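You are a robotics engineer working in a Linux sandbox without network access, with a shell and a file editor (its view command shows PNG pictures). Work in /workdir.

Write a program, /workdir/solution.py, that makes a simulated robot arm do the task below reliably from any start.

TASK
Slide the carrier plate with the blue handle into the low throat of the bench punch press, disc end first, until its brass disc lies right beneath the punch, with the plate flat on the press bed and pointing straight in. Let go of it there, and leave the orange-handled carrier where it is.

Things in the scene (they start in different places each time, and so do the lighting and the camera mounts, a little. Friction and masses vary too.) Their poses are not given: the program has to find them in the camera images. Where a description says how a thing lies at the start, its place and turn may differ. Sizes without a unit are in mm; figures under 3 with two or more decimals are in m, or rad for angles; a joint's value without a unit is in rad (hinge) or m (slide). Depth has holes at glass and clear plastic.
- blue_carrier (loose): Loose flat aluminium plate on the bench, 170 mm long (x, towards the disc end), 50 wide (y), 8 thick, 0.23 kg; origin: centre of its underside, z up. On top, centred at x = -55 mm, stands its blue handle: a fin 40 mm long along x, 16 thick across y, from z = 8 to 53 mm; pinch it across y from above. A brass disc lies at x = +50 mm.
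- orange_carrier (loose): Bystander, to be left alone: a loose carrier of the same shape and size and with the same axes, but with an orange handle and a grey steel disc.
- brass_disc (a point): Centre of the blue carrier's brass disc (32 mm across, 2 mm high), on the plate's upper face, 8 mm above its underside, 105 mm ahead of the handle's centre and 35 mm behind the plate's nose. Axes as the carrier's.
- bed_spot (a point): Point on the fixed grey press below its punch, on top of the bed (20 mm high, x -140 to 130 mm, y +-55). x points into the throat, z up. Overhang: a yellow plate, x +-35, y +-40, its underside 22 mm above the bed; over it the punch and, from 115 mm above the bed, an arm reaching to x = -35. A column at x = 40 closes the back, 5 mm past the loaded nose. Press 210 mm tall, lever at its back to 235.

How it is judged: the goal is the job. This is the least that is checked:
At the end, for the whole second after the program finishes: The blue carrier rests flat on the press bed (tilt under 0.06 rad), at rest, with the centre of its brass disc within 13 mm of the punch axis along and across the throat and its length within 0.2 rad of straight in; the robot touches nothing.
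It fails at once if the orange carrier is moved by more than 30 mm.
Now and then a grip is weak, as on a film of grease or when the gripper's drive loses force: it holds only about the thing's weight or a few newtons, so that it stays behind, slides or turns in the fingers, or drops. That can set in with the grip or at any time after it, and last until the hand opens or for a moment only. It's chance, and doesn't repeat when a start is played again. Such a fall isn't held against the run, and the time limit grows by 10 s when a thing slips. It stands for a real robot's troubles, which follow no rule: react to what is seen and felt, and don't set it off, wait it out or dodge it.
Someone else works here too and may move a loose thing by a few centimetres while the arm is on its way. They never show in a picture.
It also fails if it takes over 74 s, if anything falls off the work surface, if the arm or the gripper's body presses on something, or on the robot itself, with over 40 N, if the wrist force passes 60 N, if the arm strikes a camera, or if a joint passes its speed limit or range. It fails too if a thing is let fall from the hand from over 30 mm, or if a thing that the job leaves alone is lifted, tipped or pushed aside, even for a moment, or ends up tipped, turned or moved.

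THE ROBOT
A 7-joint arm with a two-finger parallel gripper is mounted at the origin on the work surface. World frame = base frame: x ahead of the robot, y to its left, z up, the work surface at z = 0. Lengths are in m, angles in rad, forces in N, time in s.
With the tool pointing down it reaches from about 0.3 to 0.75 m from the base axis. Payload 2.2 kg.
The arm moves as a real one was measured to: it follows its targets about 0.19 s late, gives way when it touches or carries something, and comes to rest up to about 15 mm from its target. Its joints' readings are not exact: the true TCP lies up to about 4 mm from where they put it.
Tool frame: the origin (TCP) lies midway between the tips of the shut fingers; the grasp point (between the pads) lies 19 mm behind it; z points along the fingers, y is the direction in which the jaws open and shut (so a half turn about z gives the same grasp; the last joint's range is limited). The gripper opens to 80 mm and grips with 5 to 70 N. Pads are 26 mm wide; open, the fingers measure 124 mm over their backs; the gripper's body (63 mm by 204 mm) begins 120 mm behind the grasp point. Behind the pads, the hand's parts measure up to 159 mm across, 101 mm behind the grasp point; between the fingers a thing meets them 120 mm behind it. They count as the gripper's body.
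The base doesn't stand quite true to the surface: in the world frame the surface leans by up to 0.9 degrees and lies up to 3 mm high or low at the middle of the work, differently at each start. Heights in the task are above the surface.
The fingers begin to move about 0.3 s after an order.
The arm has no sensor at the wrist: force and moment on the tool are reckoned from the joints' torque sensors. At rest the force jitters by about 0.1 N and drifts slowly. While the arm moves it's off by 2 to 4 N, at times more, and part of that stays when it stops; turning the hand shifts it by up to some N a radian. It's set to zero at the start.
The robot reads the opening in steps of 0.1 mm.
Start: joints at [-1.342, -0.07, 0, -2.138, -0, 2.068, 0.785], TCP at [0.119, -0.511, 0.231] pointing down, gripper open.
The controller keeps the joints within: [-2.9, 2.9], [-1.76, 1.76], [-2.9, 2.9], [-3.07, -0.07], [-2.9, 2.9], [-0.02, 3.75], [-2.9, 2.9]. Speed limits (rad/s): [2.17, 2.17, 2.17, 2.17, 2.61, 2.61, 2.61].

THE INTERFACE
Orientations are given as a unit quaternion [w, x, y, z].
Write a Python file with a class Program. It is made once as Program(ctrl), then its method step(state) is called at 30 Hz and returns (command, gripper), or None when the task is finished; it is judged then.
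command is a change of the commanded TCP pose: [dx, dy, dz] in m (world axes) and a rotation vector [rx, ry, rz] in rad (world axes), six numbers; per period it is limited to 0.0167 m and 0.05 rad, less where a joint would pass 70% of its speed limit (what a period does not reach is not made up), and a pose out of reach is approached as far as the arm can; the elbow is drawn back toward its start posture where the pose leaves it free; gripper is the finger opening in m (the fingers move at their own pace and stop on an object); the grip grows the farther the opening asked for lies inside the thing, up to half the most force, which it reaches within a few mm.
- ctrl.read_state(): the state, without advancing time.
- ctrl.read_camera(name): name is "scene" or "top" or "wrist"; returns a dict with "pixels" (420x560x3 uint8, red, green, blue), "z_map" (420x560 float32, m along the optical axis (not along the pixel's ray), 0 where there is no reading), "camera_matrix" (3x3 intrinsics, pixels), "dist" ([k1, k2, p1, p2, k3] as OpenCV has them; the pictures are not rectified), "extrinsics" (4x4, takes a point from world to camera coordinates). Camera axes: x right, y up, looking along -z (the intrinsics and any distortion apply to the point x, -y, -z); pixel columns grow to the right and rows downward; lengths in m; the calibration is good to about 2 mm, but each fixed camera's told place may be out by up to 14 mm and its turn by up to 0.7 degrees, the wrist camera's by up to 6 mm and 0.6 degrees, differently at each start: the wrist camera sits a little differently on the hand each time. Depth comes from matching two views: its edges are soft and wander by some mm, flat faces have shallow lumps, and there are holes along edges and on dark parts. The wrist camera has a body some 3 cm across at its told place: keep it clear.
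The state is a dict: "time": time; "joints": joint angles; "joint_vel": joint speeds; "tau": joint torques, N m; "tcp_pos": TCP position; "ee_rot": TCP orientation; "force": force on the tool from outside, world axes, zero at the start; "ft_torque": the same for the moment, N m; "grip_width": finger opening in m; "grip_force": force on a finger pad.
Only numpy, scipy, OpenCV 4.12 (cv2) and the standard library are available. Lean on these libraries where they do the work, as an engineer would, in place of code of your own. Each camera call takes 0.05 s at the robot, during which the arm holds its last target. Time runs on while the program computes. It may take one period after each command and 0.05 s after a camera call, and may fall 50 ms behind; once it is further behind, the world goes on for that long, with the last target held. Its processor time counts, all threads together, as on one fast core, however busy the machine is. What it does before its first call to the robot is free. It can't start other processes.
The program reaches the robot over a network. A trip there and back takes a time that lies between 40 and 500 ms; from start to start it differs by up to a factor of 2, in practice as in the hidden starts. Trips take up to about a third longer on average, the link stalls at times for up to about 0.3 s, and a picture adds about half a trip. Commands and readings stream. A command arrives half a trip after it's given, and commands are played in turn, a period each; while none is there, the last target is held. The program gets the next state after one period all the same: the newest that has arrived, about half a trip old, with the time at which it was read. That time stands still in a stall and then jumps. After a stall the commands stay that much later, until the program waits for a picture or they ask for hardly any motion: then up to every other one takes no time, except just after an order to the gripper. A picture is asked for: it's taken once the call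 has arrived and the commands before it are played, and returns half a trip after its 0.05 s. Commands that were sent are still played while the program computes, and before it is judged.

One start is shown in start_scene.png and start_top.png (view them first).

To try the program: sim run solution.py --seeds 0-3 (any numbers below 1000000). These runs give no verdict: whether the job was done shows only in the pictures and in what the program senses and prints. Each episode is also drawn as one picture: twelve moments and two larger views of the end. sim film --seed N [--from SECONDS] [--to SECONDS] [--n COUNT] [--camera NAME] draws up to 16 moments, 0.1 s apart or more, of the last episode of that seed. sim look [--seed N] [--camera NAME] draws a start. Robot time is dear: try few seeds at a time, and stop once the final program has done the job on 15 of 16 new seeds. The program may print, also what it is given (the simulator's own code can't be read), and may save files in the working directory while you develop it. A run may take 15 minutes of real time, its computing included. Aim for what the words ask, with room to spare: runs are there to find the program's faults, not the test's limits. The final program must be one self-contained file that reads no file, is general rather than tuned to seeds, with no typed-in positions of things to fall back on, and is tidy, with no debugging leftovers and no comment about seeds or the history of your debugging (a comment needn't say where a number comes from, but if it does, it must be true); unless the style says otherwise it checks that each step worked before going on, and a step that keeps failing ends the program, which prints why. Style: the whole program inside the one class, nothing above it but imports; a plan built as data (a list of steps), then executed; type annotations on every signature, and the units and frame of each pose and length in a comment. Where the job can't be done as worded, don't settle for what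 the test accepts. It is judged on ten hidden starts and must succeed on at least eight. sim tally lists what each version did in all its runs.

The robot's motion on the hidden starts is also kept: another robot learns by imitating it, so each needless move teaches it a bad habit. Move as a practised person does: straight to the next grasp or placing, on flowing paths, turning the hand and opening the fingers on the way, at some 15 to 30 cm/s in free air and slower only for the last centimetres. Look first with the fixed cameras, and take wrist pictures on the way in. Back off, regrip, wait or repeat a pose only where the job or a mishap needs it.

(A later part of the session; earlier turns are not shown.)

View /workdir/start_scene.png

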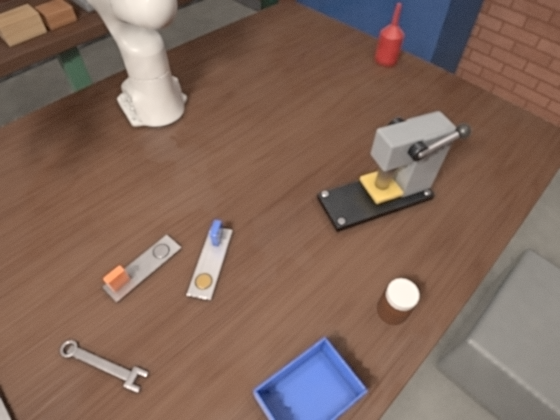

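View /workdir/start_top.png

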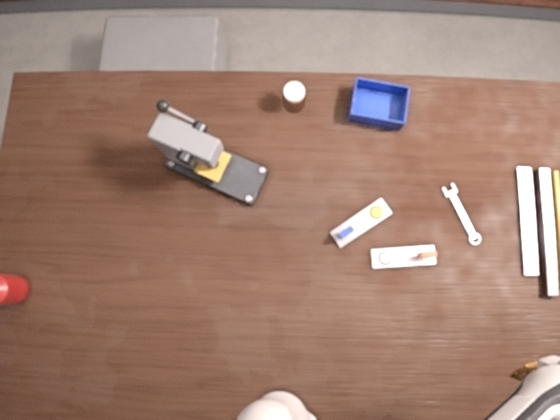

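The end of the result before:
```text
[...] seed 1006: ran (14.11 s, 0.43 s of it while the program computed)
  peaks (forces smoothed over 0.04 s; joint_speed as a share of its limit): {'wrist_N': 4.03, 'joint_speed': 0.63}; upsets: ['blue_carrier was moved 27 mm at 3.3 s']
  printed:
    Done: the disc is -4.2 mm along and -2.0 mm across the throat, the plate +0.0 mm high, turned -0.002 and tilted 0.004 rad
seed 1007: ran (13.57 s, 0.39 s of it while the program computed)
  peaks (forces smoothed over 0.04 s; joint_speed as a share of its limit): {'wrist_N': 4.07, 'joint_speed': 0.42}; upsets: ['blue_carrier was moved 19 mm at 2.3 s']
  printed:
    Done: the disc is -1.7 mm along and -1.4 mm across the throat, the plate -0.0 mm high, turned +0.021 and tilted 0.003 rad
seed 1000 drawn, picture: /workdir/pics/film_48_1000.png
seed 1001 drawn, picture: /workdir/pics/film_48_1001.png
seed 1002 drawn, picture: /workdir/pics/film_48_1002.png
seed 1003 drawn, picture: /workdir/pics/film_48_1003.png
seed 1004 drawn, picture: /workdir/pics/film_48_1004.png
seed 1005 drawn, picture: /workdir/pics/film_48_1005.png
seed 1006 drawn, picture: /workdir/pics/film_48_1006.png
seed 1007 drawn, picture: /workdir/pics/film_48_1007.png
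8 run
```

```bash
cd /workdir && sim run solution.py --seeds 1008-1015 2>&1 | tail -80; sim tally | tail -40
```

```bash
cd /workdir && cat solution.py
```

```text
seed 1008: ran (16.67 s, 0.41 s of it while the program computed)
  peaks (forces smoothed over 0.04 s; joint_speed as a share of its limit): {'wrist_N': 4.07, 'joint_speed': 0.47}; upsets: ['blue_carrier was moved 19 mm at 4.1 s']
  printed:
    Done: the disc is -2.1 mm along and -0.3 mm across the throat, the plate +0.2 mm high, turned +0.017 and tilted 0.005 rad
seed 1009: ran (16.9 s, 0.38 s of it while the program computed)
  peaks (forces smoothed over 0.04 s; joint_speed as a share of its limit): {'wrist_N': 9.05, 'joint_speed': 0.52}; upsets: ['blue_carrier was moved 32 mm at 3.7 s']
  printed:
    Done: the disc is -1.8 mm along and -5.3 mm across the throat, the plate +0.4 mm high, turned -0.022 and tilted 0.007 rad
seed 1010: ran (14.68 s, 0.42 s of it while the program computed)
  peaks (forces smoothed over 0.04 s; joint_speed as a share of its limit): {'wrist_N': 3.8, 'joint_speed': 0.41}
  printed:
    Done: the disc is -1.2 mm along and -4.5 mm across the throat, the plate +0.3 mm high, turned -0.016 and tilted 0.003 rad
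seed 1011: ran (14.16 s, 0.41 s of it while the program computed)
  peaks (forces smoothed over 0.04 s; joint_speed as a share of its limit): {'wrist_N': 3.54, 'joint_speed': 0.49}; upsets: ['blue_carrier was moved 32 mm at 2.6 s']
  printed:
    Done: the disc is -0.5 mm along and -3.0 mm across the throat, the plate -0.1 mm high, turned +0.007 and tilted 0.001 rad
seed 1012: ran (17.54 s, 0.47 s of it while the program computed)
  peaks (forces smoothed over 0.04 s; joint_speed as a share of its limit): {'wrist_N': 4.57, 'joint_speed': 0.47}
  printed:
    Done: the disc is -2.1 mm along and -3.1 mm across the throat, the plate +0.1 mm high, turned -0.015 and tilted 0.006 rad
seed 1013: ran (15.38 s, 0.43 s of it while the program computed)
  peaks (forces smoothed over 0.04 s; joint_speed as a share of its limit): {'wrist_N': 4.33, 'joint_speed': 0.59}; upsets: ['blue_carrier was moved 30 mm at 3.2 s']
  printed:
    Done: the disc is -2.1 mm along and -2.3 mm across the throat, the plate +0.0 mm high, turned +0.009 and tilted 0.004 rad
seed 1014: ran (17.31 s, 0.42 s of it while the program computed)
  peaks (forces smoothed over 0.04 s; joint_speed as a share of its limit): {'wrist_N': 4.77, 'joint_speed': 0.48}
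  printed:
    Done: the disc is -1.9 mm along and -5.0 mm across the throat, the plate +0.0 mm high, turned -0.041 and tilted 0.004 rad
seed 1015: ran (16.63 s, 0.52 s of it while the program computed)
  peaks (forces smoothed over 0.04 s; joint_speed as a share of its limit): {'wrist_N': 4.6, 'joint_speed': 0.61}; upsets: ['blue_carrier was moved 29 mm at 3.8 s']
  printed:
    Done: the disc is +3.3 mm along and +0.3 mm across the throat, the plate +0.1 mm high, turned +0.014 and tilted 0.005 rad
seed 1008 drawn, picture: /workdir/pics/film_56_1008.png
seed 1009 drawn, picture: /workdir/pics/film_56_1009.png
seed 1010 drawn, picture: /workdir/pics/film_56_1010.png
seed 1011 drawn, picture: /workdir/pics/film_56_1011.png
seed 1012 drawn, picture: /workdir/pics/film_56_1012.png
seed 1013 drawn, picture: /workdir/pics/film_56_1013.png
seed 1014 drawn, picture: /workdir/pics/film_56_1014.png
seed 1015 drawn, picture: /workdir/pics/film_56_1015.png
8 run
versions 1-6: 19 runs
version 7, dev.py: 6 runs, on seeds 4-9; peak wrist force 4 N, highest fall 0 mm, largest shift of a thing to be left alone 0 mm
version 8, dev.py: 1 runs, on seeds 5; peak wrist force 4 N, highest fall 0 mm, largest shift of a thing to be left alone 0 mm
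version 9, dev.py: 1 runs, on seeds 5; peak wrist force 7 N, highest fall 1 mm, largest shift of a thing to be left alone 0 mm
version 10, dev.py: 1 runs, on seeds 7; peak wrist force 11 N, highest fall 21 mm, largest shift of a thing to be left alone 0 mm
version 11, dev.py: 1 runs, on seeds 7; peak wrist force 3 N, highest fall 17 mm, largest shift of a thing to be left alone 0 mm
version 12, dev.py: 1 runs, on seeds 17; peak wrist force 4 N, highest fall 45 mm, largest shift of a thing to be left alone 0 mm
version 13, dev.py: 1 runs, on seeds 9; peak wrist force 5 N, highest fall 0 mm, largest shift of a thing to be left alone 0 mm
version 14, dev.py: 1 runs, on seeds 6; peak wrist force 4 N, highest fall 0 mm, largest shift of a thing to be left alone 0 mm
version 15, dev.py: 4 runs, on seeds 35-36,53,57; peak wrist force 6 N, highest fall 0 mm, largest shift of a thing to be left alone 0 mm
version 16, dev.py: 1 runs, on seeds 6; peak wrist force 4 N, highest fall 29 mm, largest shift of a thing to be left alone 0 mm
version 17, dev.py: 3 runs, on seeds 35,53-54; peak wrist force 5 N, highest fall 0 mm, largest shift of a thing to be left alone 0 mm
version 18, solution.py as it stands: 16 runs, on seeds 1000-1015; peak wrist force 9 N, highest fall 0 mm, largest shift of a thing to be left alone 0 mm
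```

```text
from collections import Counter, deque
from collections.abc import Callable, Iterable, Iterator
from typing import Any, NamedTuple

import cv2
import numpy as np
from scipy import ndimage
from scipy.interpolate import BSpline, CubicSpline
from scipy.optimize import least_squares
from scipy.spatial.transform import Rotation


class Program:
    """Slides the blue carrier into the throat of the punch press and lets go of it.

    Units are m, rad, N and s. Frames:
      world    the robot's base frame.
      carrier  centre of the plate's underside, x towards the disc, z up.
      press    on the bed beneath the punch, x into the throat, z up.
      hand     the tool frame turned half about its x: origin at the TCP, z up the
               fingers, x towards the wrist camera.
    A "pose" is a 4x4 matrix. A "stance" is the hand's [x, y, z, yaw, pitch, roll] in the
    world, its yaw not wrapped, so that it also tells how far the last joint is wound.

    The handle is pinched with the camera on the disc's side and the hand leaning back.
    The camera then clears the press's arm and sees plate and press in one picture, so
    that the error of its mount drops out of their alignment.
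    """

    Motion = Iterator[tuple[np.ndarray, float]]  # one (command, finger opening) a period

    class Mishap(Exception):
        """A step's check failed; the message says why."""

    class Step(NamedTuple):
        name: str
        action: Callable[[], Iterator]
        remedy: Callable[[], Iterator] | None  # done after a mishap ...
        resume: str  # ... before the plan is taken up again at this step

    class View(NamedTuple):
        points: np.ndarray  # rows x columns x 3, m, world; NaN without depth
        height: np.ndarray  # m above the bench
        blueness: np.ndarray  # (blue - red) / (blue + red)
        bench: np.ndarray  # pose of the bench's surface, world
        camera: np.ndarray  # pose of the camera, world

    class Fit(NamedTuple):
        pose: np.ndarray  # world
        match: float  # overlap of the fitted outline with what is seen, 0 to 1

    class Face(NamedTuple):
        """A level rectangle, centred in y; m, in the frame of the thing it belongs to."""
        z: float
        back: float
        front: float
        half_width: float

    # The carrier; m, carrier frame.
    PLATE = Face(0.008, -0.085, 0.085, 0.025)
    HANDLE = Face(0.053, -0.075, -0.035, 0.008)
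    HANDLE_X = -0.055
    DISC_X = 0.050
    GRIP_TCP = (-0.052, 0.0, 0.023)

    # The press; m, press frame.
    BED = Face(0.0, -0.140, 0.130, 0.055)
    OVERHANG = Face(0.032, -0.035, 0.035, 0.040)
    BED_HEIGHT = 0.020  # above the bench
    PRESS_TOP = 0.190
    MOUTH_X = -0.153  # carrier's origin when it is lined up in front of the overhang
    SLIDE_Z = -0.002  # aim for the plate's underside, so that it rests lightly on the bed

    # The robot.
    PERIOD = 1 / 30  # s
    LINKS = ((0.0, 0.333, 0), (0.0, 0.0, -1), (0.0, 0.316, 1), (0.0825, 0.0, 1),
             (-0.0825, 0.384, -1), (0.0, 0.0, 1), (0.088, 0.3123, 1))  # a, d (m), quarter twists
    JOINT_SPEEDS = np.array([1.25, 1.25, 1.25, 1.25, 1.5, 1.5, 1.5])  # rad/s
    FRICTION = np.array([0.007, 0.007, 0.0, 0.007, 0.022, 0.011, 0.012])  # rad, see _lead_friction
    LAST_JOINT_RANGE = 2.83  # rad, either way
    ELBOW_RANGE = (-2.95, -0.72)  # rad
    LEANS = (0.31, 0.23, 0.15, 0.07, 0.0, -0.1, -0.2)  # rad, back from upright, best first
    PAD_Z = 0.019  # m, hand frame: the grasp point
    HAND_OUTLINE = np.array(  # m, hand frame: lower edges of the body, fingers, camera
        [[x, y, z] for x in (-0.035, 0.035) for y, z in
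         ((-0.102, 0.135), (-0.08, 0.115), (0.0, 0.115), (0.08, 0.115), (0.102, 0.135))]
        + [[-0.018, y, 0.065] for y in (-0.045, 0.0, 0.045)] + [[0.08, 0.0, 0.165]])
    OPEN, SHUT = 0.050, 0.0  # m, finger openings
    HELD_WIDTH = (0.011, 0.019)  # m, finger opening with the handle between the pads
    FIRM_GRIP = 28.0  # N on a pad
    FREE_SPEED, SLIDE_SPEED, TURN_SPEED = 0.28, 0.10, 1.3  # m/s, m/s, rad/s
    FORCE_LIMIT = 12.0  # N above the force's slow drift
    LOOK_RISE = 0.085  # m above the grasp, where the carrier is looked at
    CARRY_Z = 0.080  # m, plate's underside above the bench: clears the other handle

    # The height map of the bench; m, world.
    CELL, MAP_CORNER, MAP_SHAPE = 0.005, (0.1, -0.7), (180, 280)

    SEAT_TOLERANCE = 0.008  # m, of the disc along each axis of the press frame
    MIN_MATCH = 0.62  # of a fit that is believed
    REACH = 0.83  # m from the base axis: no handle is sought farther out
    MAX_MISHAPS = 4  # of one step

    def __init__(self, ctrl: Any) -> None:
        self.ctrl = ctrl
        self.state: dict = ctrl.read_state()
        self.fresh = True  # false while the link stalls
        self.rays: dict[str, np.ndarray] = {}  # per camera: pixel rays, camera frame
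        self.home = self._stance(self._hand(), 0.0)
        self.target = self.home.copy()  # stance the hand is meant to have
        self.trim = np.zeros(6)  # added to the target against the arm's lasting error
        self.empty_trim = 0.0  # m, its z before the load was picked up
        self.lead = np.zeros(6)  # added to the target against friction
        self.slack = np.zeros(7)  # the same for each joint, rad
        self.joints = self._joints(self.home)  # rad, for the target
        self.sent = self.home.copy()  # stance the commands add up to
        self.expected = deque([self.home.copy()] * 20, maxlen=20)  # recent stances, lag included
        self.opening = self.OPEN
        self.mount = np.eye(4)  # wrist camera, hand frame
        self.bench = np.eye(4)  # world
        self.carrier = np.eye(4)  # world, while it is not held
        self.press: np.ndarray | None = None  # world
        self.held: np.ndarray | None = None  # carrier, hand frame, while it is held
        self.relief = np.zeros(self.MAP_SHAPE)  # m above the bench, without the blue carrier
        self.plan = [
            self.Step("survey", self._survey, self._withdraw, "survey"),
            self.Step("approach", self._approach, None, "survey"),
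            self.Step("grasp", self._grasp, self._let_go, "approach"),
            self.Step("lift", self._lift, self._let_go, "approach"),
            self.Step("carry", self._carry, None, "lift"),
            self.Step("line up", self._line_up, self._let_go, "approach"),
            self.Step("insert", self._insert, None, "line up"),
            self.Step("release", self._release, None, "approach"),
        ]
        self.commands = self._execute()

    def step(self, state: dict) -> tuple[np.ndarray, float] | None:
        self.fresh, self.state = state["time"] > self.state["time"], state
        return next(self.commands, None)

    def _execute(self) -> Motion:
        """Works through the plan; after a mishap, applies the step's remedy and resumes."""
        names = [step.name for step in self.plan]
        mishaps: Counter[str] = Counter()
        index, remedy = 0, None
        while index < len(self.plan):
            step = self.plan[index]
            try:
                if remedy:
                    yield from remedy()
                    remedy = None
                yield from step.action()
                index += 1
            except self.Mishap as mishap:
                print(f"{self.state['time']:.1f} s, {step.name}: {mishap}")
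                mishaps[step.name] += 1
                if mishaps[step.name] >= self.MAX_MISHAPS:
                    print(f"Giving up: '{step.name}' keeps failing.")
                    return
                if not remedy:
                    index, remedy = names.index(step.resume), step.remedy

    # ------------------------------------------------------------------ steps

    def _survey(self) -> Motion:
        """Finds the carrier, and at first the press and the clutter, with the fixed cameras."""
        views = [self._look("top"), self._look("scene")]
        carriers = [fit for view in views for fit in self._find_carriers(view, np.zeros(1))]
        self.carrier = self._level(self._consensus(carriers, "the blue carrier"), 0.0)
        if self.press is None:
            presses = [fit for view in views for fit in self._find_presses(view)]
            self.press = self._level(self._consensus(presses, "the press"), self.BED_HEIGHT)
            self.relief = self._map_relief(views[0])
            extrinsics = self.ctrl.read_camera("wrist")["extrinsics"]  # while the arm stands still
            self.mount = np.linalg.inv(extrinsics @ self._hand())
        yield self._tick(self.target)

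    def _approach(self) -> Motion:
        """Flies to just above the handle and locates it afresh, as it may have been moved."""
        for _ in range(2):
            above = self._choose_grip() + [0, 0, self.LOOK_RISE, 0, 0, 0]
            way = above - self.target
            via = above - 0.25 * way * [1, 1, 1, 0, 0, 0]
            via[2] = max(via[2], above[2] + 0.1 * np.hypot(*way[:2]))
            yield from self._move([via, above], self.FREE_SPEED)
            view = self._look("wrist")
            seen = self._consensus(self._find_carriers(view, np.linspace(-0.3, 0.3, 11)),
                                   "the blue carrier")
            self.bench = view.bench
            flat = self._level(seen, self._height(seen[:3, 3]))
            self.carrier = flat if self._tilt(seen) < 0.06 else seen
            change = self._choose_grip() - above
            if np.hypot(*change[:2]) < 0.08 and abs(change[3]) < 0.6:
                return
        raise self.Mishap("the carrier is not where it was just seen")

    def _grasp(self) -> Motion:
        """Comes down over the handle and pinches it."""
        grip = self._choose_grip()
        path = [grip + [0, 0, 0.06, 0, 0, 0], grip + [0, 0, 0.04, 0, 0, 0], grip]
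        yield from self._move(path, 0.16, arrive=0.04)
        yield from self._settle(0.01, 1.5)
        self.opening, self.empty_trim = self.SHUT, self.trim[2]
        yield from self._wait(self._gripping_firmly, 1.7)
        if not self.HELD_WIDTH[0] < self.state["grip_width"] < self.HELD_WIDTH[1]:
            raise self.Mishap(f"the fingers shut to {self.state['grip_width']:.3f} m")
        pitch = self._stance(np.linalg.inv(self._hand()) @ self.carrier, 0.0)[4]
        self.held = np.linalg.inv(self._pose(*self.GRIP_TCP, 0, -pitch))

    def _lift(self) -> Motion:
        """Lifts the carrier straight up and checks that it came along level."""
        if self._in_throat(self._carried()):
            return
        level = self._level(self._carried(), self.CARRY_Z) @ np.linalg.inv(self.held)
        raised = self.target.copy()
        raised[[2, 4, 5]] = self._stance(level, 0.0)[[2, 4, 5]]
        if raised[2] > self.target[2] + 0.01:
            yield from self._move([raised], 0.22)
        self._check_hold(self._look("wrist"))

    def _carry(self) -> Motion:
        """Takes the carrier to the front of the overhang, stopping if the grip falters."""
        if self._in_throat(self._carried()):
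            return
        for command in self._move(self._route(self._mouth(self.held)), self.FREE_SPEED):
            yield command
            if not self._gripping_firmly():
                raise self.Mishap("the grip faltered")

    def _line_up(self) -> Motion:
        """Measures plate and press in one picture, and checks that this grip can do the job."""
        view = self._look("wrist")
        self._check_hold(view)
        self._sight_press(view)
        # The camera (m, press frame) at the end of the slide, against the corner of the press's arm.
        x, _, z = (self._pose(-self.DISC_X, 0, 0) @ np.linalg.inv(self.held) @ self.mount)[:3, 3]
        if np.hypot(max(self.OVERHANG.back - x, 0), max(z - self.PRESS_TOP, 0)) < 0.028:
            raise self.Mishap("with this grip the camera would come too near the press")
        yield self._tick(self.target)

    def _insert(self) -> Motion:
        """Sinks to the bed and slides in until the disc is beneath the punch."""
        yield from self._settle(0.02, 2.0)
        path = [self._at_press(0.002 - self.DISC_X, self.SLIDE_Z)]  # the arm stops a little short
        if not self._in_throat(self._carried()):
            x = min((np.linalg.inv(self.press) @ self._carried())[0, 3], self.MOUTH_X + 0.01)
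            path[:0] = [self._at_press(x, 0.018), self._at_press(x, 0.001),
                        self._at_press(x + 0.02, 0.0)]
        yield from self._move(path, self.SLIDE_SPEED, arrive=0.02)
        yield from self._settle(0.005, 1.5)
        self._check_seated(self._carried())

    def _release(self) -> Motion:
        """Opens, draws the hand up and away from the press, and checks the result."""
        self.carrier = self._carried()
        yield from self._open()
        away = self.press[:3, :3] @ [-0.025, 0, 0.08]  # m, from the press frame to the world
        yield from self._move([self.target + np.r_[away, 0, 0, 0]], 0.2)
        view = self._look("wrist")
        self._sight_press(view)
        self.carrier = self._consensus([self._fit_carrier(view, [self.carrier])], "the blue carrier")
        print(f"Done: {self._check_seated(self.carrier)}")

    # --------------------------------------------------------------- remedies

    def _withdraw(self) -> Motion:
        """Takes the arm out of the fixed cameras' sight."""
        up = self.target.copy()
        up[2] = self.home[2]
        yield from self._move([up, self.home], self.FREE_SPEED)

    def _let_go(self) -> Motion:
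        """Sets the carrier down if it is still held, opens, and rises clear of it."""
        if self.held is not None:
            try:
                yield from self._set_down()
            except self.Mishap:
                if self.held is not None and self._lowest(self._carried()) > 0.025:
                    raise
        yield from self._open()
        clear = self.target.copy()
        clear[2] = self.carrier[2, 3] + self.GRIP_TCP[2] + self.LOOK_RISE
        if clear[2] > self.target[2] + 0.02:
            yield from self._move([clear], 0.2)

    def _set_down(self) -> Motion:
        """Lays the carrier on the bed if it is in the throat, else on the nearest clear spot.

        The hand leans back to level a drooping plate, up to a point; the rest of the
        droop goes as the plate lands and turns about the pads.
        """
        carried = self._carried()
        in_throat = self._in_throat(carried)
        self.carrier = self._level(carried, self.BED_HEIGHT) if in_throat else self._clear_spot(carried)
        down = self._stance(self.carrier @ np.linalg.inv(self.held), self.target[3])
        down[3:] = self.target[3], max(down[4], -0.5), 0.0
        pads = self._apply(self.carrier @ np.linalg.inv(self.held), np.array([0, 0, self.PAD_Z]))
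        down[:3] = pads - self._pose(*down)[:3, 2] * self.PAD_Z
        path = [down]
        if not in_throat and np.hypot(*(self.carrier - carried)[:2, 3]) > 0.035:
< truncated lines 301-577 >
...e press (world) on the outlines of its bed and overhang."""
        pose = self._level(guess, self.BED_HEIGHT, view.bench)
        pose, _ = self._fit_outline(view, pose, [(self.BED, True)], 0.04)
        return self._fit_outline(view, pose, [(self.BED, True), (self.OVERHANG, True)], 0.01)

    def _sight_press(self, view: View) -> None:
        """Corrects the press's pose (world) from a wrist picture."""
        self.press = self._consensus([self._fit_press(view, self.press)], "the press")

    def _consensus(self, fits: Iterable[Fit], what: str) -> np.ndarray:
        """The mean pose (world) of the best fit and the good ones that agree with it."""
        good = sorted((fit for fit in fits if fit.match > self.MIN_MATCH), key=lambda fit: -fit.match)
        if not good:
            raise self.Mishap(f"{what} is not to be seen")
        best = self._stance(good[0].pose, 0.0)
        stances = np.array([self._stance(fit.pose, best[3]) for fit in good])
        agree = np.all(np.abs(stances - best) < np.repeat([0.06, 0.3], 3), axis=1)
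        return self._pose(*stances[agree].mean(axis=0))

    def _fit_outline(self, view: View, pose: np.ndarray, faces: list[tuple[Face, np.ndarray | bool]],
                     margin: float) -> Fit:
        """Shifts and turns a pose (world) in its own plane to fit the faces' outlines.

        Rays that end at a face's level, on pixels its mask allows, belong inside it; rays that
        pass below that level belong outside. Only rays within margin (m) of a face count,
        and none beside something higher, where the depth is blurred.
        The match is that of the first face.
        """
        inverse = np.linalg.inv(pose)
        local = self._apply(inverse, view.points)
        eye = self._apply(inverse, view.camera[:3, 3])
        groups = []
        for face, allowed in faces:
            ends = (np.abs(local[..., 2] - face.z) <= 0.004) & allowed
            hidden = cv2.dilate((local[..., 2] > face.z + 0.008).astype(np.uint8), np.ones((5, 5)))
            seen = (ends | (local[..., 2] < face.z - 0.004)) & (hidden == 0)
            rays = local[seen] - eye
            hits = eye[:2] + rays[:, :2] * ((face.z - eye[2]) / rays[:, 2:])
            near = self._inside(hits, face, margin)
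            groups.append((face, hits[near], np.where(ends[seen][near], 1.0, -1.0)))

        def distances(shift: np.ndarray, face: "Program.Face", hits: np.ndarray) -> np.ndarray:
            c, s = np.cos(shift[2]), np.sin(shift[2])
            return self._outside_by((hits - shift[:2]) @ [[c, -s], [s, c]], face)

        def misfit(shift: np.ndarray) -> np.ndarray:
            return np.concatenate([np.maximum(sign * distances(shift, face, hits), 0)
                                   for face, hits, sign in rims] + [shift * [0.1, 0.1, 0.01]])

        rims = []
        for face, hits, sign in groups:
            rim = np.flatnonzero(~self._inside(hits, face, -margin))
            rim = rim[::max(len(rim) // 2500, 1)]
            rims.append((face, hits[rim], sign[rim]))
        shift = least_squares(misfit, np.zeros(3), loss="soft_l1", f_scale=margin / 15,
                              x_scale=[0.01, 0.01, 0.1], ftol=1e-3, max_nfev=20).x
        face, hits, sign = groups[0]
        within = distances(shift, face, hits) < 0
        match = np.sum(within & (sign > 0)) / max(np.sum(within | (sign > 0)), 200)
        return self.Fit(pose @ self._pose(shift[0], shift[1], 0, shift[2]), match)

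    def _fit_plane(self, pose: np.ndarray, points: np.ndarray, band: float) -> np.ndarray:
        """Lays a pose's xy plane through the points (world) that lie within band (m) of it."""
        local = self._apply(np.linalg.inv(pose), points)
        local = local[np.abs(local[:, 2]) < band]
        slope_x, slope_y, z = np.linalg.lstsq(np.c_[local[:, :2], np.ones(len(local))], local[:, 2])[0]
        return pose @ self._pose(0, 0, z, 0, -np.arctan(slope_x), np.arctan(slope_y))

    @staticmethod
    def _blobs(view: View, mask: np.ndarray, shortest: float, longest: float) -> list[np.ndarray]:
        """Masks of the connected parts whose length (m, seen from above) is in the range."""
        count, labels, stats, _ = cv2.connectedComponentsWithStats(mask.astype(np.uint8))
        blobs = [labels == k for k in range(1, count) if stats[k, cv2.CC_STAT_AREA] >= 20]
        return [blob for blob in blobs if shortest < max(
            cv2.minAreaRect(view.points[blob][:, :2].astype(np.float32))[1]) < longest]

    def _map_relief(self, view: View) -> np.ndarray:
        """Heights (m) of what stands on the bench, but for the robot and the blue carrier."""
        smooth = cv2.medianBlur(np.nan_to_num(view.height).astype(np.float32), 5)
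        raised = (smooth > 0.005) & (view.height < 0.24) & (view.points[..., 0] > 0.2)
        points, heights = view.points[raised], view.height[raised]
        other = ~self._inside(self._apply(np.linalg.inv(self.carrier), points), self.PLATE, 0.02)
        relief = np.zeros(self.MAP_SHAPE)
        np.maximum.at(relief, self._cells(points[other]), heights[other])
        return ndimage.grey_opening(ndimage.grey_closing(relief, 2), 2)

    # ----------------------------------------------------------------- motion

    def _move(self, path: list[np.ndarray], speed: float, arrive: float | None = None) -> Motion:
        """Follows the spline of the control stances, watching the grip and the force.

        speed is the cruise and arrive the speed over the last millimetres, both m/s.
        """
        start, resting = self.target, self.state["force"]
        for stance, joints in zip(*self._schedule([start] + path, speed, arrive or speed)):
            self._lead_friction(joints)
            yield self._tick(stance)
            self._watch_grip()
            force = self.state["force"] - resting
            resting = resting + 0.025 * force
            if np.linalg.norm(force) > self.FORCE_LIMIT:
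                yield from self._give_way(start)
                raise self.Mishap(f"met a force of {np.round(force, 1)} N")

    def _schedule(self, path: list[np.ndarray], speed: float,
                  arrive: float) -> tuple[np.ndarray, np.ndarray]:
        """Stances and joint angles along the path, one a period, within all speed limits."""
        stances = self._spline(path, 201)
        joints = CubicSpline(np.arange(0, 201, 20),
                             [self._joints(stance) for stance in stances[::20]])(np.arange(201))
        lengths = np.linalg.norm(np.diff(stances[:, :3], axis=0), axis=1)
        cruise = np.r_[0, np.cumsum(np.max([
            lengths / np.minimum(speed, arrive + 3 * np.cumsum(lengths[::-1])[::-1]),
            np.linalg.norm(np.diff(stances[:, 3:], axis=0), axis=1) / self.TURN_SPEED,
            np.max(np.abs(np.diff(joints, axis=0)) / self.JOINT_SPEEDS, axis=1)], axis=0))]
        rise, fall = 0.16, 0.26  # s, to speed up and to slow down
        duration = cruise[-1] + (rise + fall) / 2
        times = np.arange(self.PERIOD / 2, duration, self.PERIOD)
        pace = np.minimum(np.minimum(times / rise, (duration - times) / fall), 1)
        progress = np.cumsum(pace) / pace.sum() * cruise[-1]
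        timed = np.array([np.interp(progress, cruise, axis) for axis in np.c_[stances, joints].T]).T
        return timed[:, :6], timed[:, 6:]

    def _lead_friction(self, joints: np.ndarray) -> None:
        """Friction leaves each joint behind its target, so the target is set that much ahead."""
        self.slack = np.clip(self.slack + 1.5 * (joints - self.joints), -self.FRICTION, self.FRICTION)
        self.joints = joints
        plain = self._stance(self._forward(joints), 0.0)
        self.lead = self._stance(self._forward(joints + self.slack), plain[3]) - plain

    def _give_way(self, start: np.ndarray) -> Motion:
        """Takes the target back to the hand, and a little further towards the start stance."""
        ahead, here = self.target, self._stance(self._hand(), self.target[3])
        back = start - here
        back *= min(0.015 / max(np.linalg.norm(back[:3]), 1e-6), 1.0)
        change = here + back - ahead
        periods = int(max(np.linalg.norm(change[:3]) / 0.012, np.linalg.norm(change[3:]) / 0.04)) + 3
        for share in np.linspace(0, 1, periods + 1)[1:]:
            yield self._tick(ahead + share * change, adapt=False)
        for _ in range(12):
            yield self._tick(self.target, adapt=False)

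    def _watch_grip(self) -> None:
        """Notices a lost carrier, which then lies about where the hand last had it."""
        if self.held is not None and self.state["grip_width"] < self.HELD_WIDTH[0]:
            self.carrier, self.held = self._level(self._carried(), 0.0), None
            raise self.Mishap("the carrier slipped out of the fingers")

    def _settle(self, tolerance: float, patience: float) -> Motion:
        """Holds the target until the TCP is within tolerance (m), for at most patience (s)."""
        yield from self._wait(
            lambda: np.linalg.norm(self.state["tcp_pos"] - self.target[:3]) < tolerance, patience, True)
        self._watch_grip()

    def _wait(self, done: Callable[[], bool], patience: float, adapt: bool = False) -> Motion:
        """Holds the target until done, for at most patience (s)."""
        for _ in range(round(patience / self.PERIOD)):
            if done():
                return
            yield self._tick(self.target, adapt)

    def _tick(self, target: np.ndarray, adapt: bool = True) -> tuple[np.ndarray, float]:
        """One period's command towards the target stance."""
        if adapt and self.fresh:
            self._adapt_trim()
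        self.target, before, self.sent = target, self.sent, target + self.trim + self.lead
        self._expect()
        turn = self._pose(*self.sent)[:3, :3] @ self._pose(*before)[:3, :3].T
        return np.r_[(self.sent - before)[:3], Rotation.from_matrix(turn).as_rotvec()], self.opening

    def _adapt_trim(self) -> None:
        """Lets the trim take up the arm's lasting error.

        The link's delay varies, so the reading is compared with the recent command that
        explains it best. At speed the error is mostly passing, and the trim hardly adapts.
        """
        scale = np.repeat([1.0, 0.15], 3)  # m for each m, and for each rad
        limit = np.repeat([0.06, 0.36], 3)  # m, rad
        errors = np.array(self.expected) - self.trim - self._stance(self._hand(), self.sent[3])
        ages = np.arange(len(errors))[::-1]
        match = max(np.argmin(np.sum((errors * scale) ** 2, axis=1) + ((ages - 9) * 8e-4) ** 2), 1)
        speed = np.linalg.norm((self.expected[match] - self.expected[match - 1]) * scale) / self.PERIOD
        gain = 0.08 / (1 + (speed / 0.1) ** 2)
        self.trim = np.clip(self.trim + gain * np.clip(errors[match], -limit / 4, limit / 4),
                            -limit, limit)

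    def _expect(self) -> None:
        """Advances the model of the arm's lag by one period."""
        self.expected.append(self.expected[-1] + 0.13 * (self.target + self.trim - self.expected[-1]))

    @staticmethod
    def _spline(stances: list[np.ndarray], count: int) -> np.ndarray:
        """Samples the clamped B-spline that has the stances as its control points."""
        degree = min(len(stances) - 1, 3 if len(stances) == 4 else 2)
        knots = np.r_[[0] * degree, np.linspace(0, 1, len(stances) - degree + 1), [1] * degree]
        return BSpline(knots, np.array(stances), degree)(np.linspace(0, 1, count))

    # --------------------------------------------------------------- geometry

    def _hand(self) -> np.ndarray:
        """The hand's pose (world) as last read."""
        pose = np.eye(4)
        pose[:3, :3] = Rotation.from_quat(np.roll(self.state["ee_rot"], -1)).as_matrix() * [1, -1, -1]
        pose[:3, 3] = self.state["tcp_pos"]
        return pose

    def _carried(self) -> np.ndarray:
        """The held carrier's pose (world)."""
        if self.held is None:
            raise self.Mishap("the hand is empty")
        return self._hand() @ self.held

    def _height(self, points: np.ndarray) -> np.ndarray:
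        """Heights (m) of points (world) above the bench."""
        return (points - self.bench[:3, 3]) @ self.bench[:3, 2]

    def _tilt(self, pose: np.ndarray) -> float:
        """Angle (rad) between the bench and the xy plane of a pose (world)."""
        return np.arccos(min(pose[:3, 2] @ self.bench[:3, 2], 1.0))

    def _lowest(self, carrier: np.ndarray) -> float:
        """Height (m) above the bench of the lowest point of the carrier (world)."""
        return self._height(self._footprint(carrier)).min()

    def _footprint(self, carrier: np.ndarray) -> np.ndarray:
        """Points (m) spread over the plate's underside, in the frame its pose is given in."""
        return self._apply(carrier, np.array(
            [[x, y, 0.0] for x in np.linspace(self.PLATE.back, self.PLATE.front, 8)
             for y in (-self.PLATE.half_width, 0.0, self.PLATE.half_width)]))

    def _level(self, pose: np.ndarray, height: float, bench: np.ndarray | None = None) -> np.ndarray:
        """The pose (world) laid parallel to the bench, at a height (m) above it."""
        bench = self.bench if bench is None else bench
        x, y, _, yaw = self._stance(np.linalg.inv(bench) @ pose, 0.0)[:4]
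        return bench @ self._pose(x, y, height, yaw)

    @staticmethod
    def _pose(x: float, y: float, z: float, yaw: float = 0.0, pitch: float = 0.0,
              roll: float = 0.0) -> np.ndarray:
        """The pose at x, y, z (m), turned about z, then y, then x (rad)."""
        pose = np.eye(4)
        if yaw or pitch or roll:
            pose[:3, :3] = Rotation.from_euler("ZYX", [yaw, pitch, roll]).as_matrix()
        pose[:3, 3] = x, y, z
        return pose

    @staticmethod
    def _stance(pose: np.ndarray, near_yaw: float) -> np.ndarray:
        """[x, y, z, yaw, pitch, roll] of a pose, the yaw within half a turn of near_yaw."""
        yaw, pitch, roll = Rotation.from_matrix(pose[:3, :3]).as_euler("ZYX")
        return np.r_[pose[:3, 3], near_yaw + (yaw - near_yaw + np.pi) % (2 * np.pi) - np.pi, pitch, roll]

    @staticmethod
    def _apply(pose: np.ndarray, points: np.ndarray) -> np.ndarray:
        """Takes points (m) from a pose's own frame to the frame it is given in."""
        return points @ pose[:3, :3].T + pose[:3, 3]

    @staticmethod
    def _outside_by(points: np.ndarray, face: Face) -> np.ndarray:
        """How far (m) points lie outside a face's outline, negative inside; in its frame."""
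        x, y = points[..., 0], points[..., 1]
        return np.maximum(np.maximum(face.back - x, x - face.front), np.abs(y) - face.half_width)

    def _inside(self, points: np.ndarray, face: Face, margin: float) -> np.ndarray:
        """Which points (m, the face's frame) lie within margin (m) of the face, seen along z."""
        return self._outside_by(points, face) < margin
```

View /workdir/pics/film_56_1009.png

View /workdir/pics/film_56_1015.png

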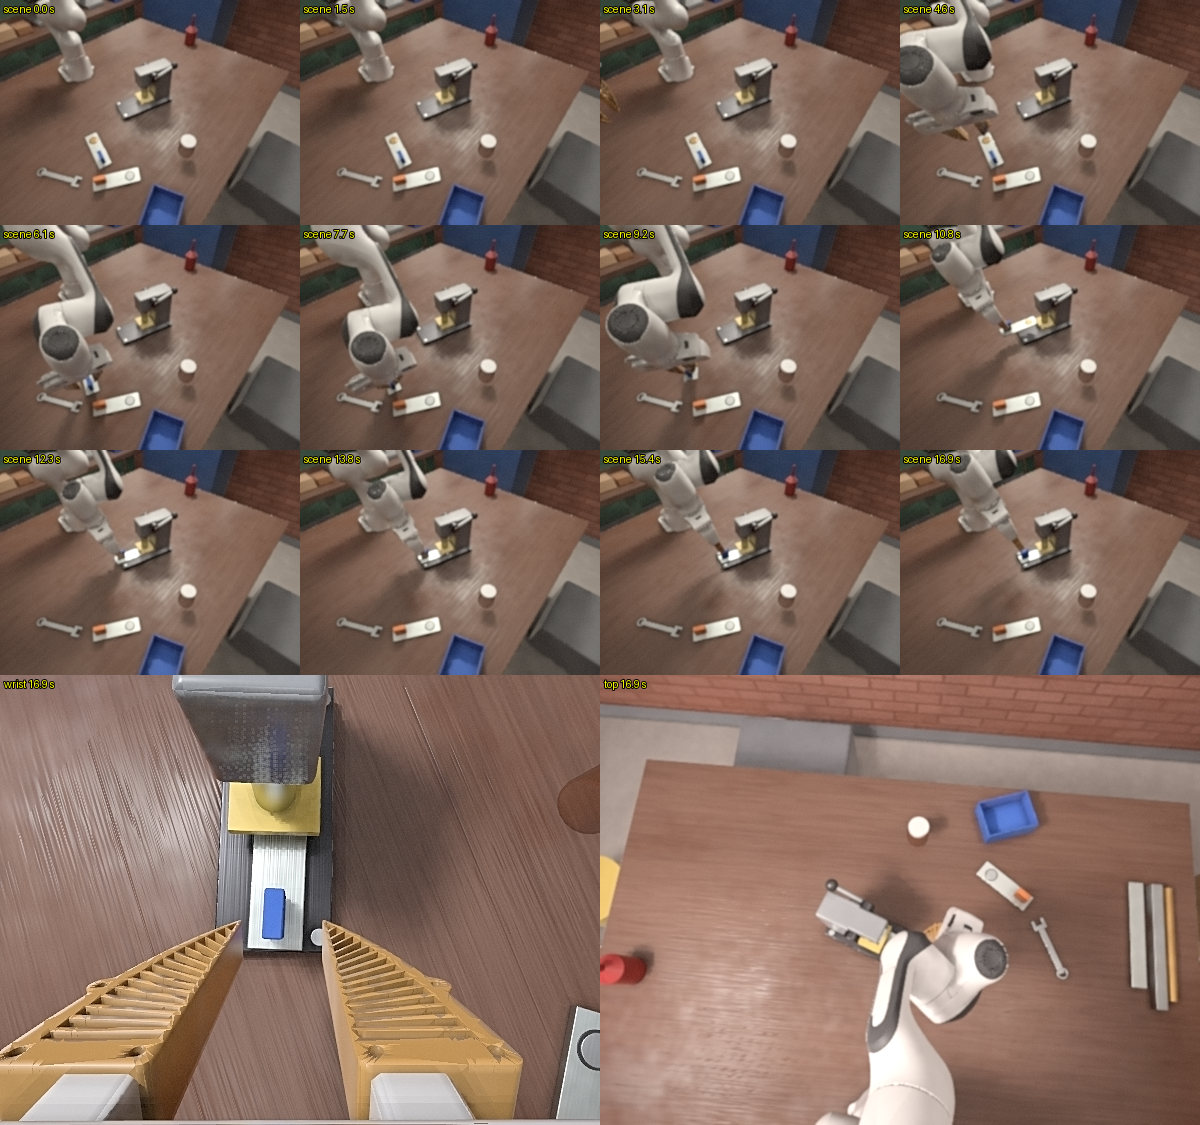

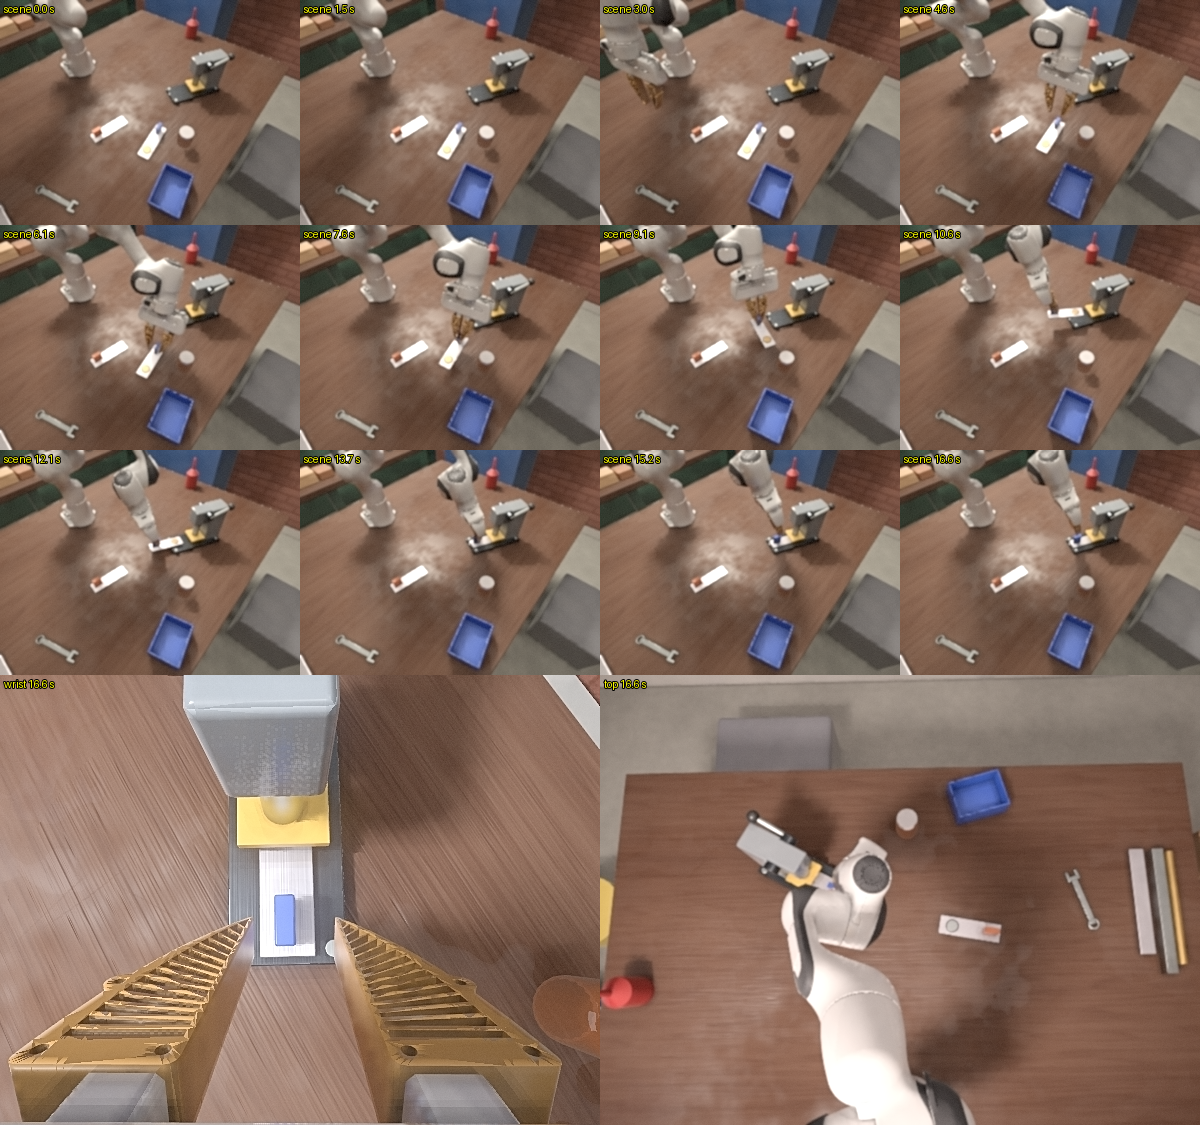

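```bash
cd /workdir && sim film --seed 1009 --from 5.5 --to 15.5 --n 16 --camera wrist
```

```text
picture: /workdir/pics/part_3_1009.png
```

View /workdir/pics/part_3_1009.png

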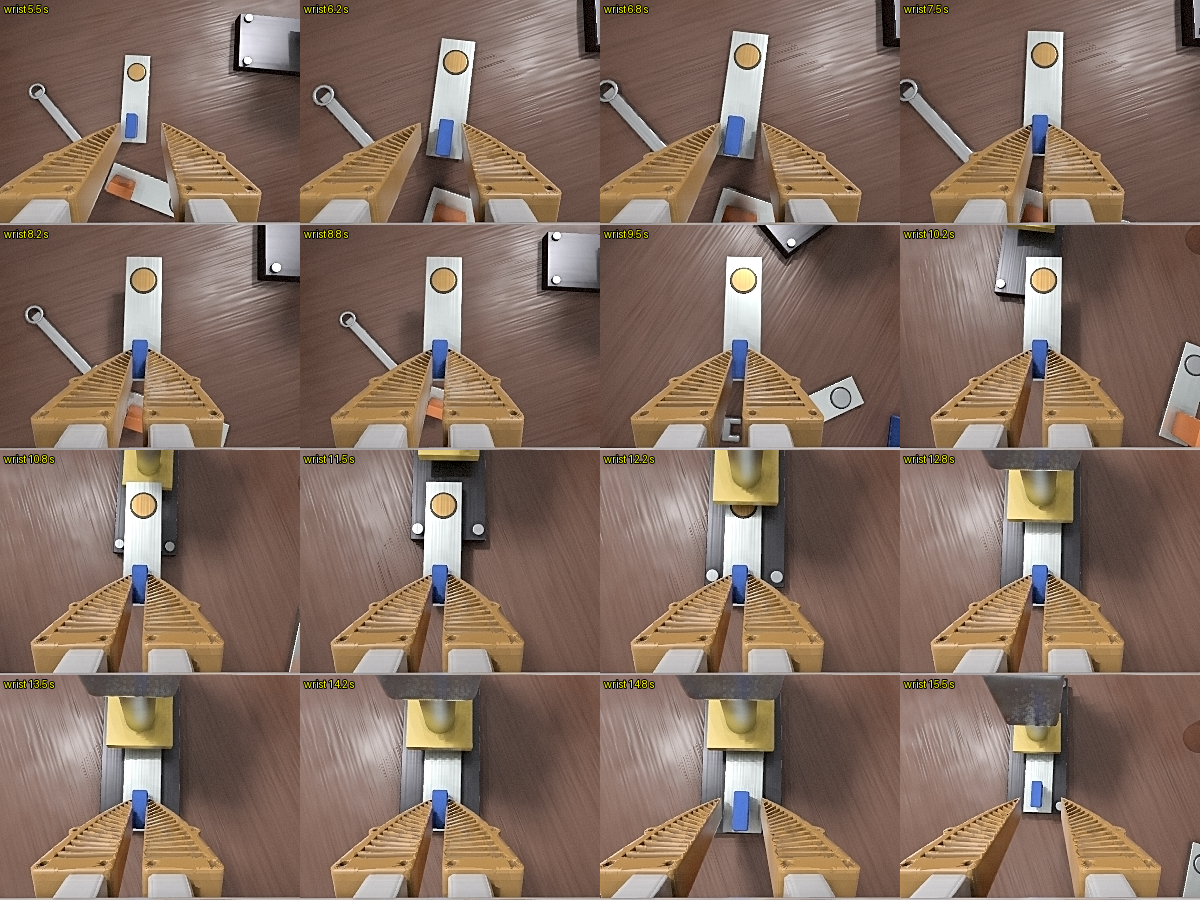

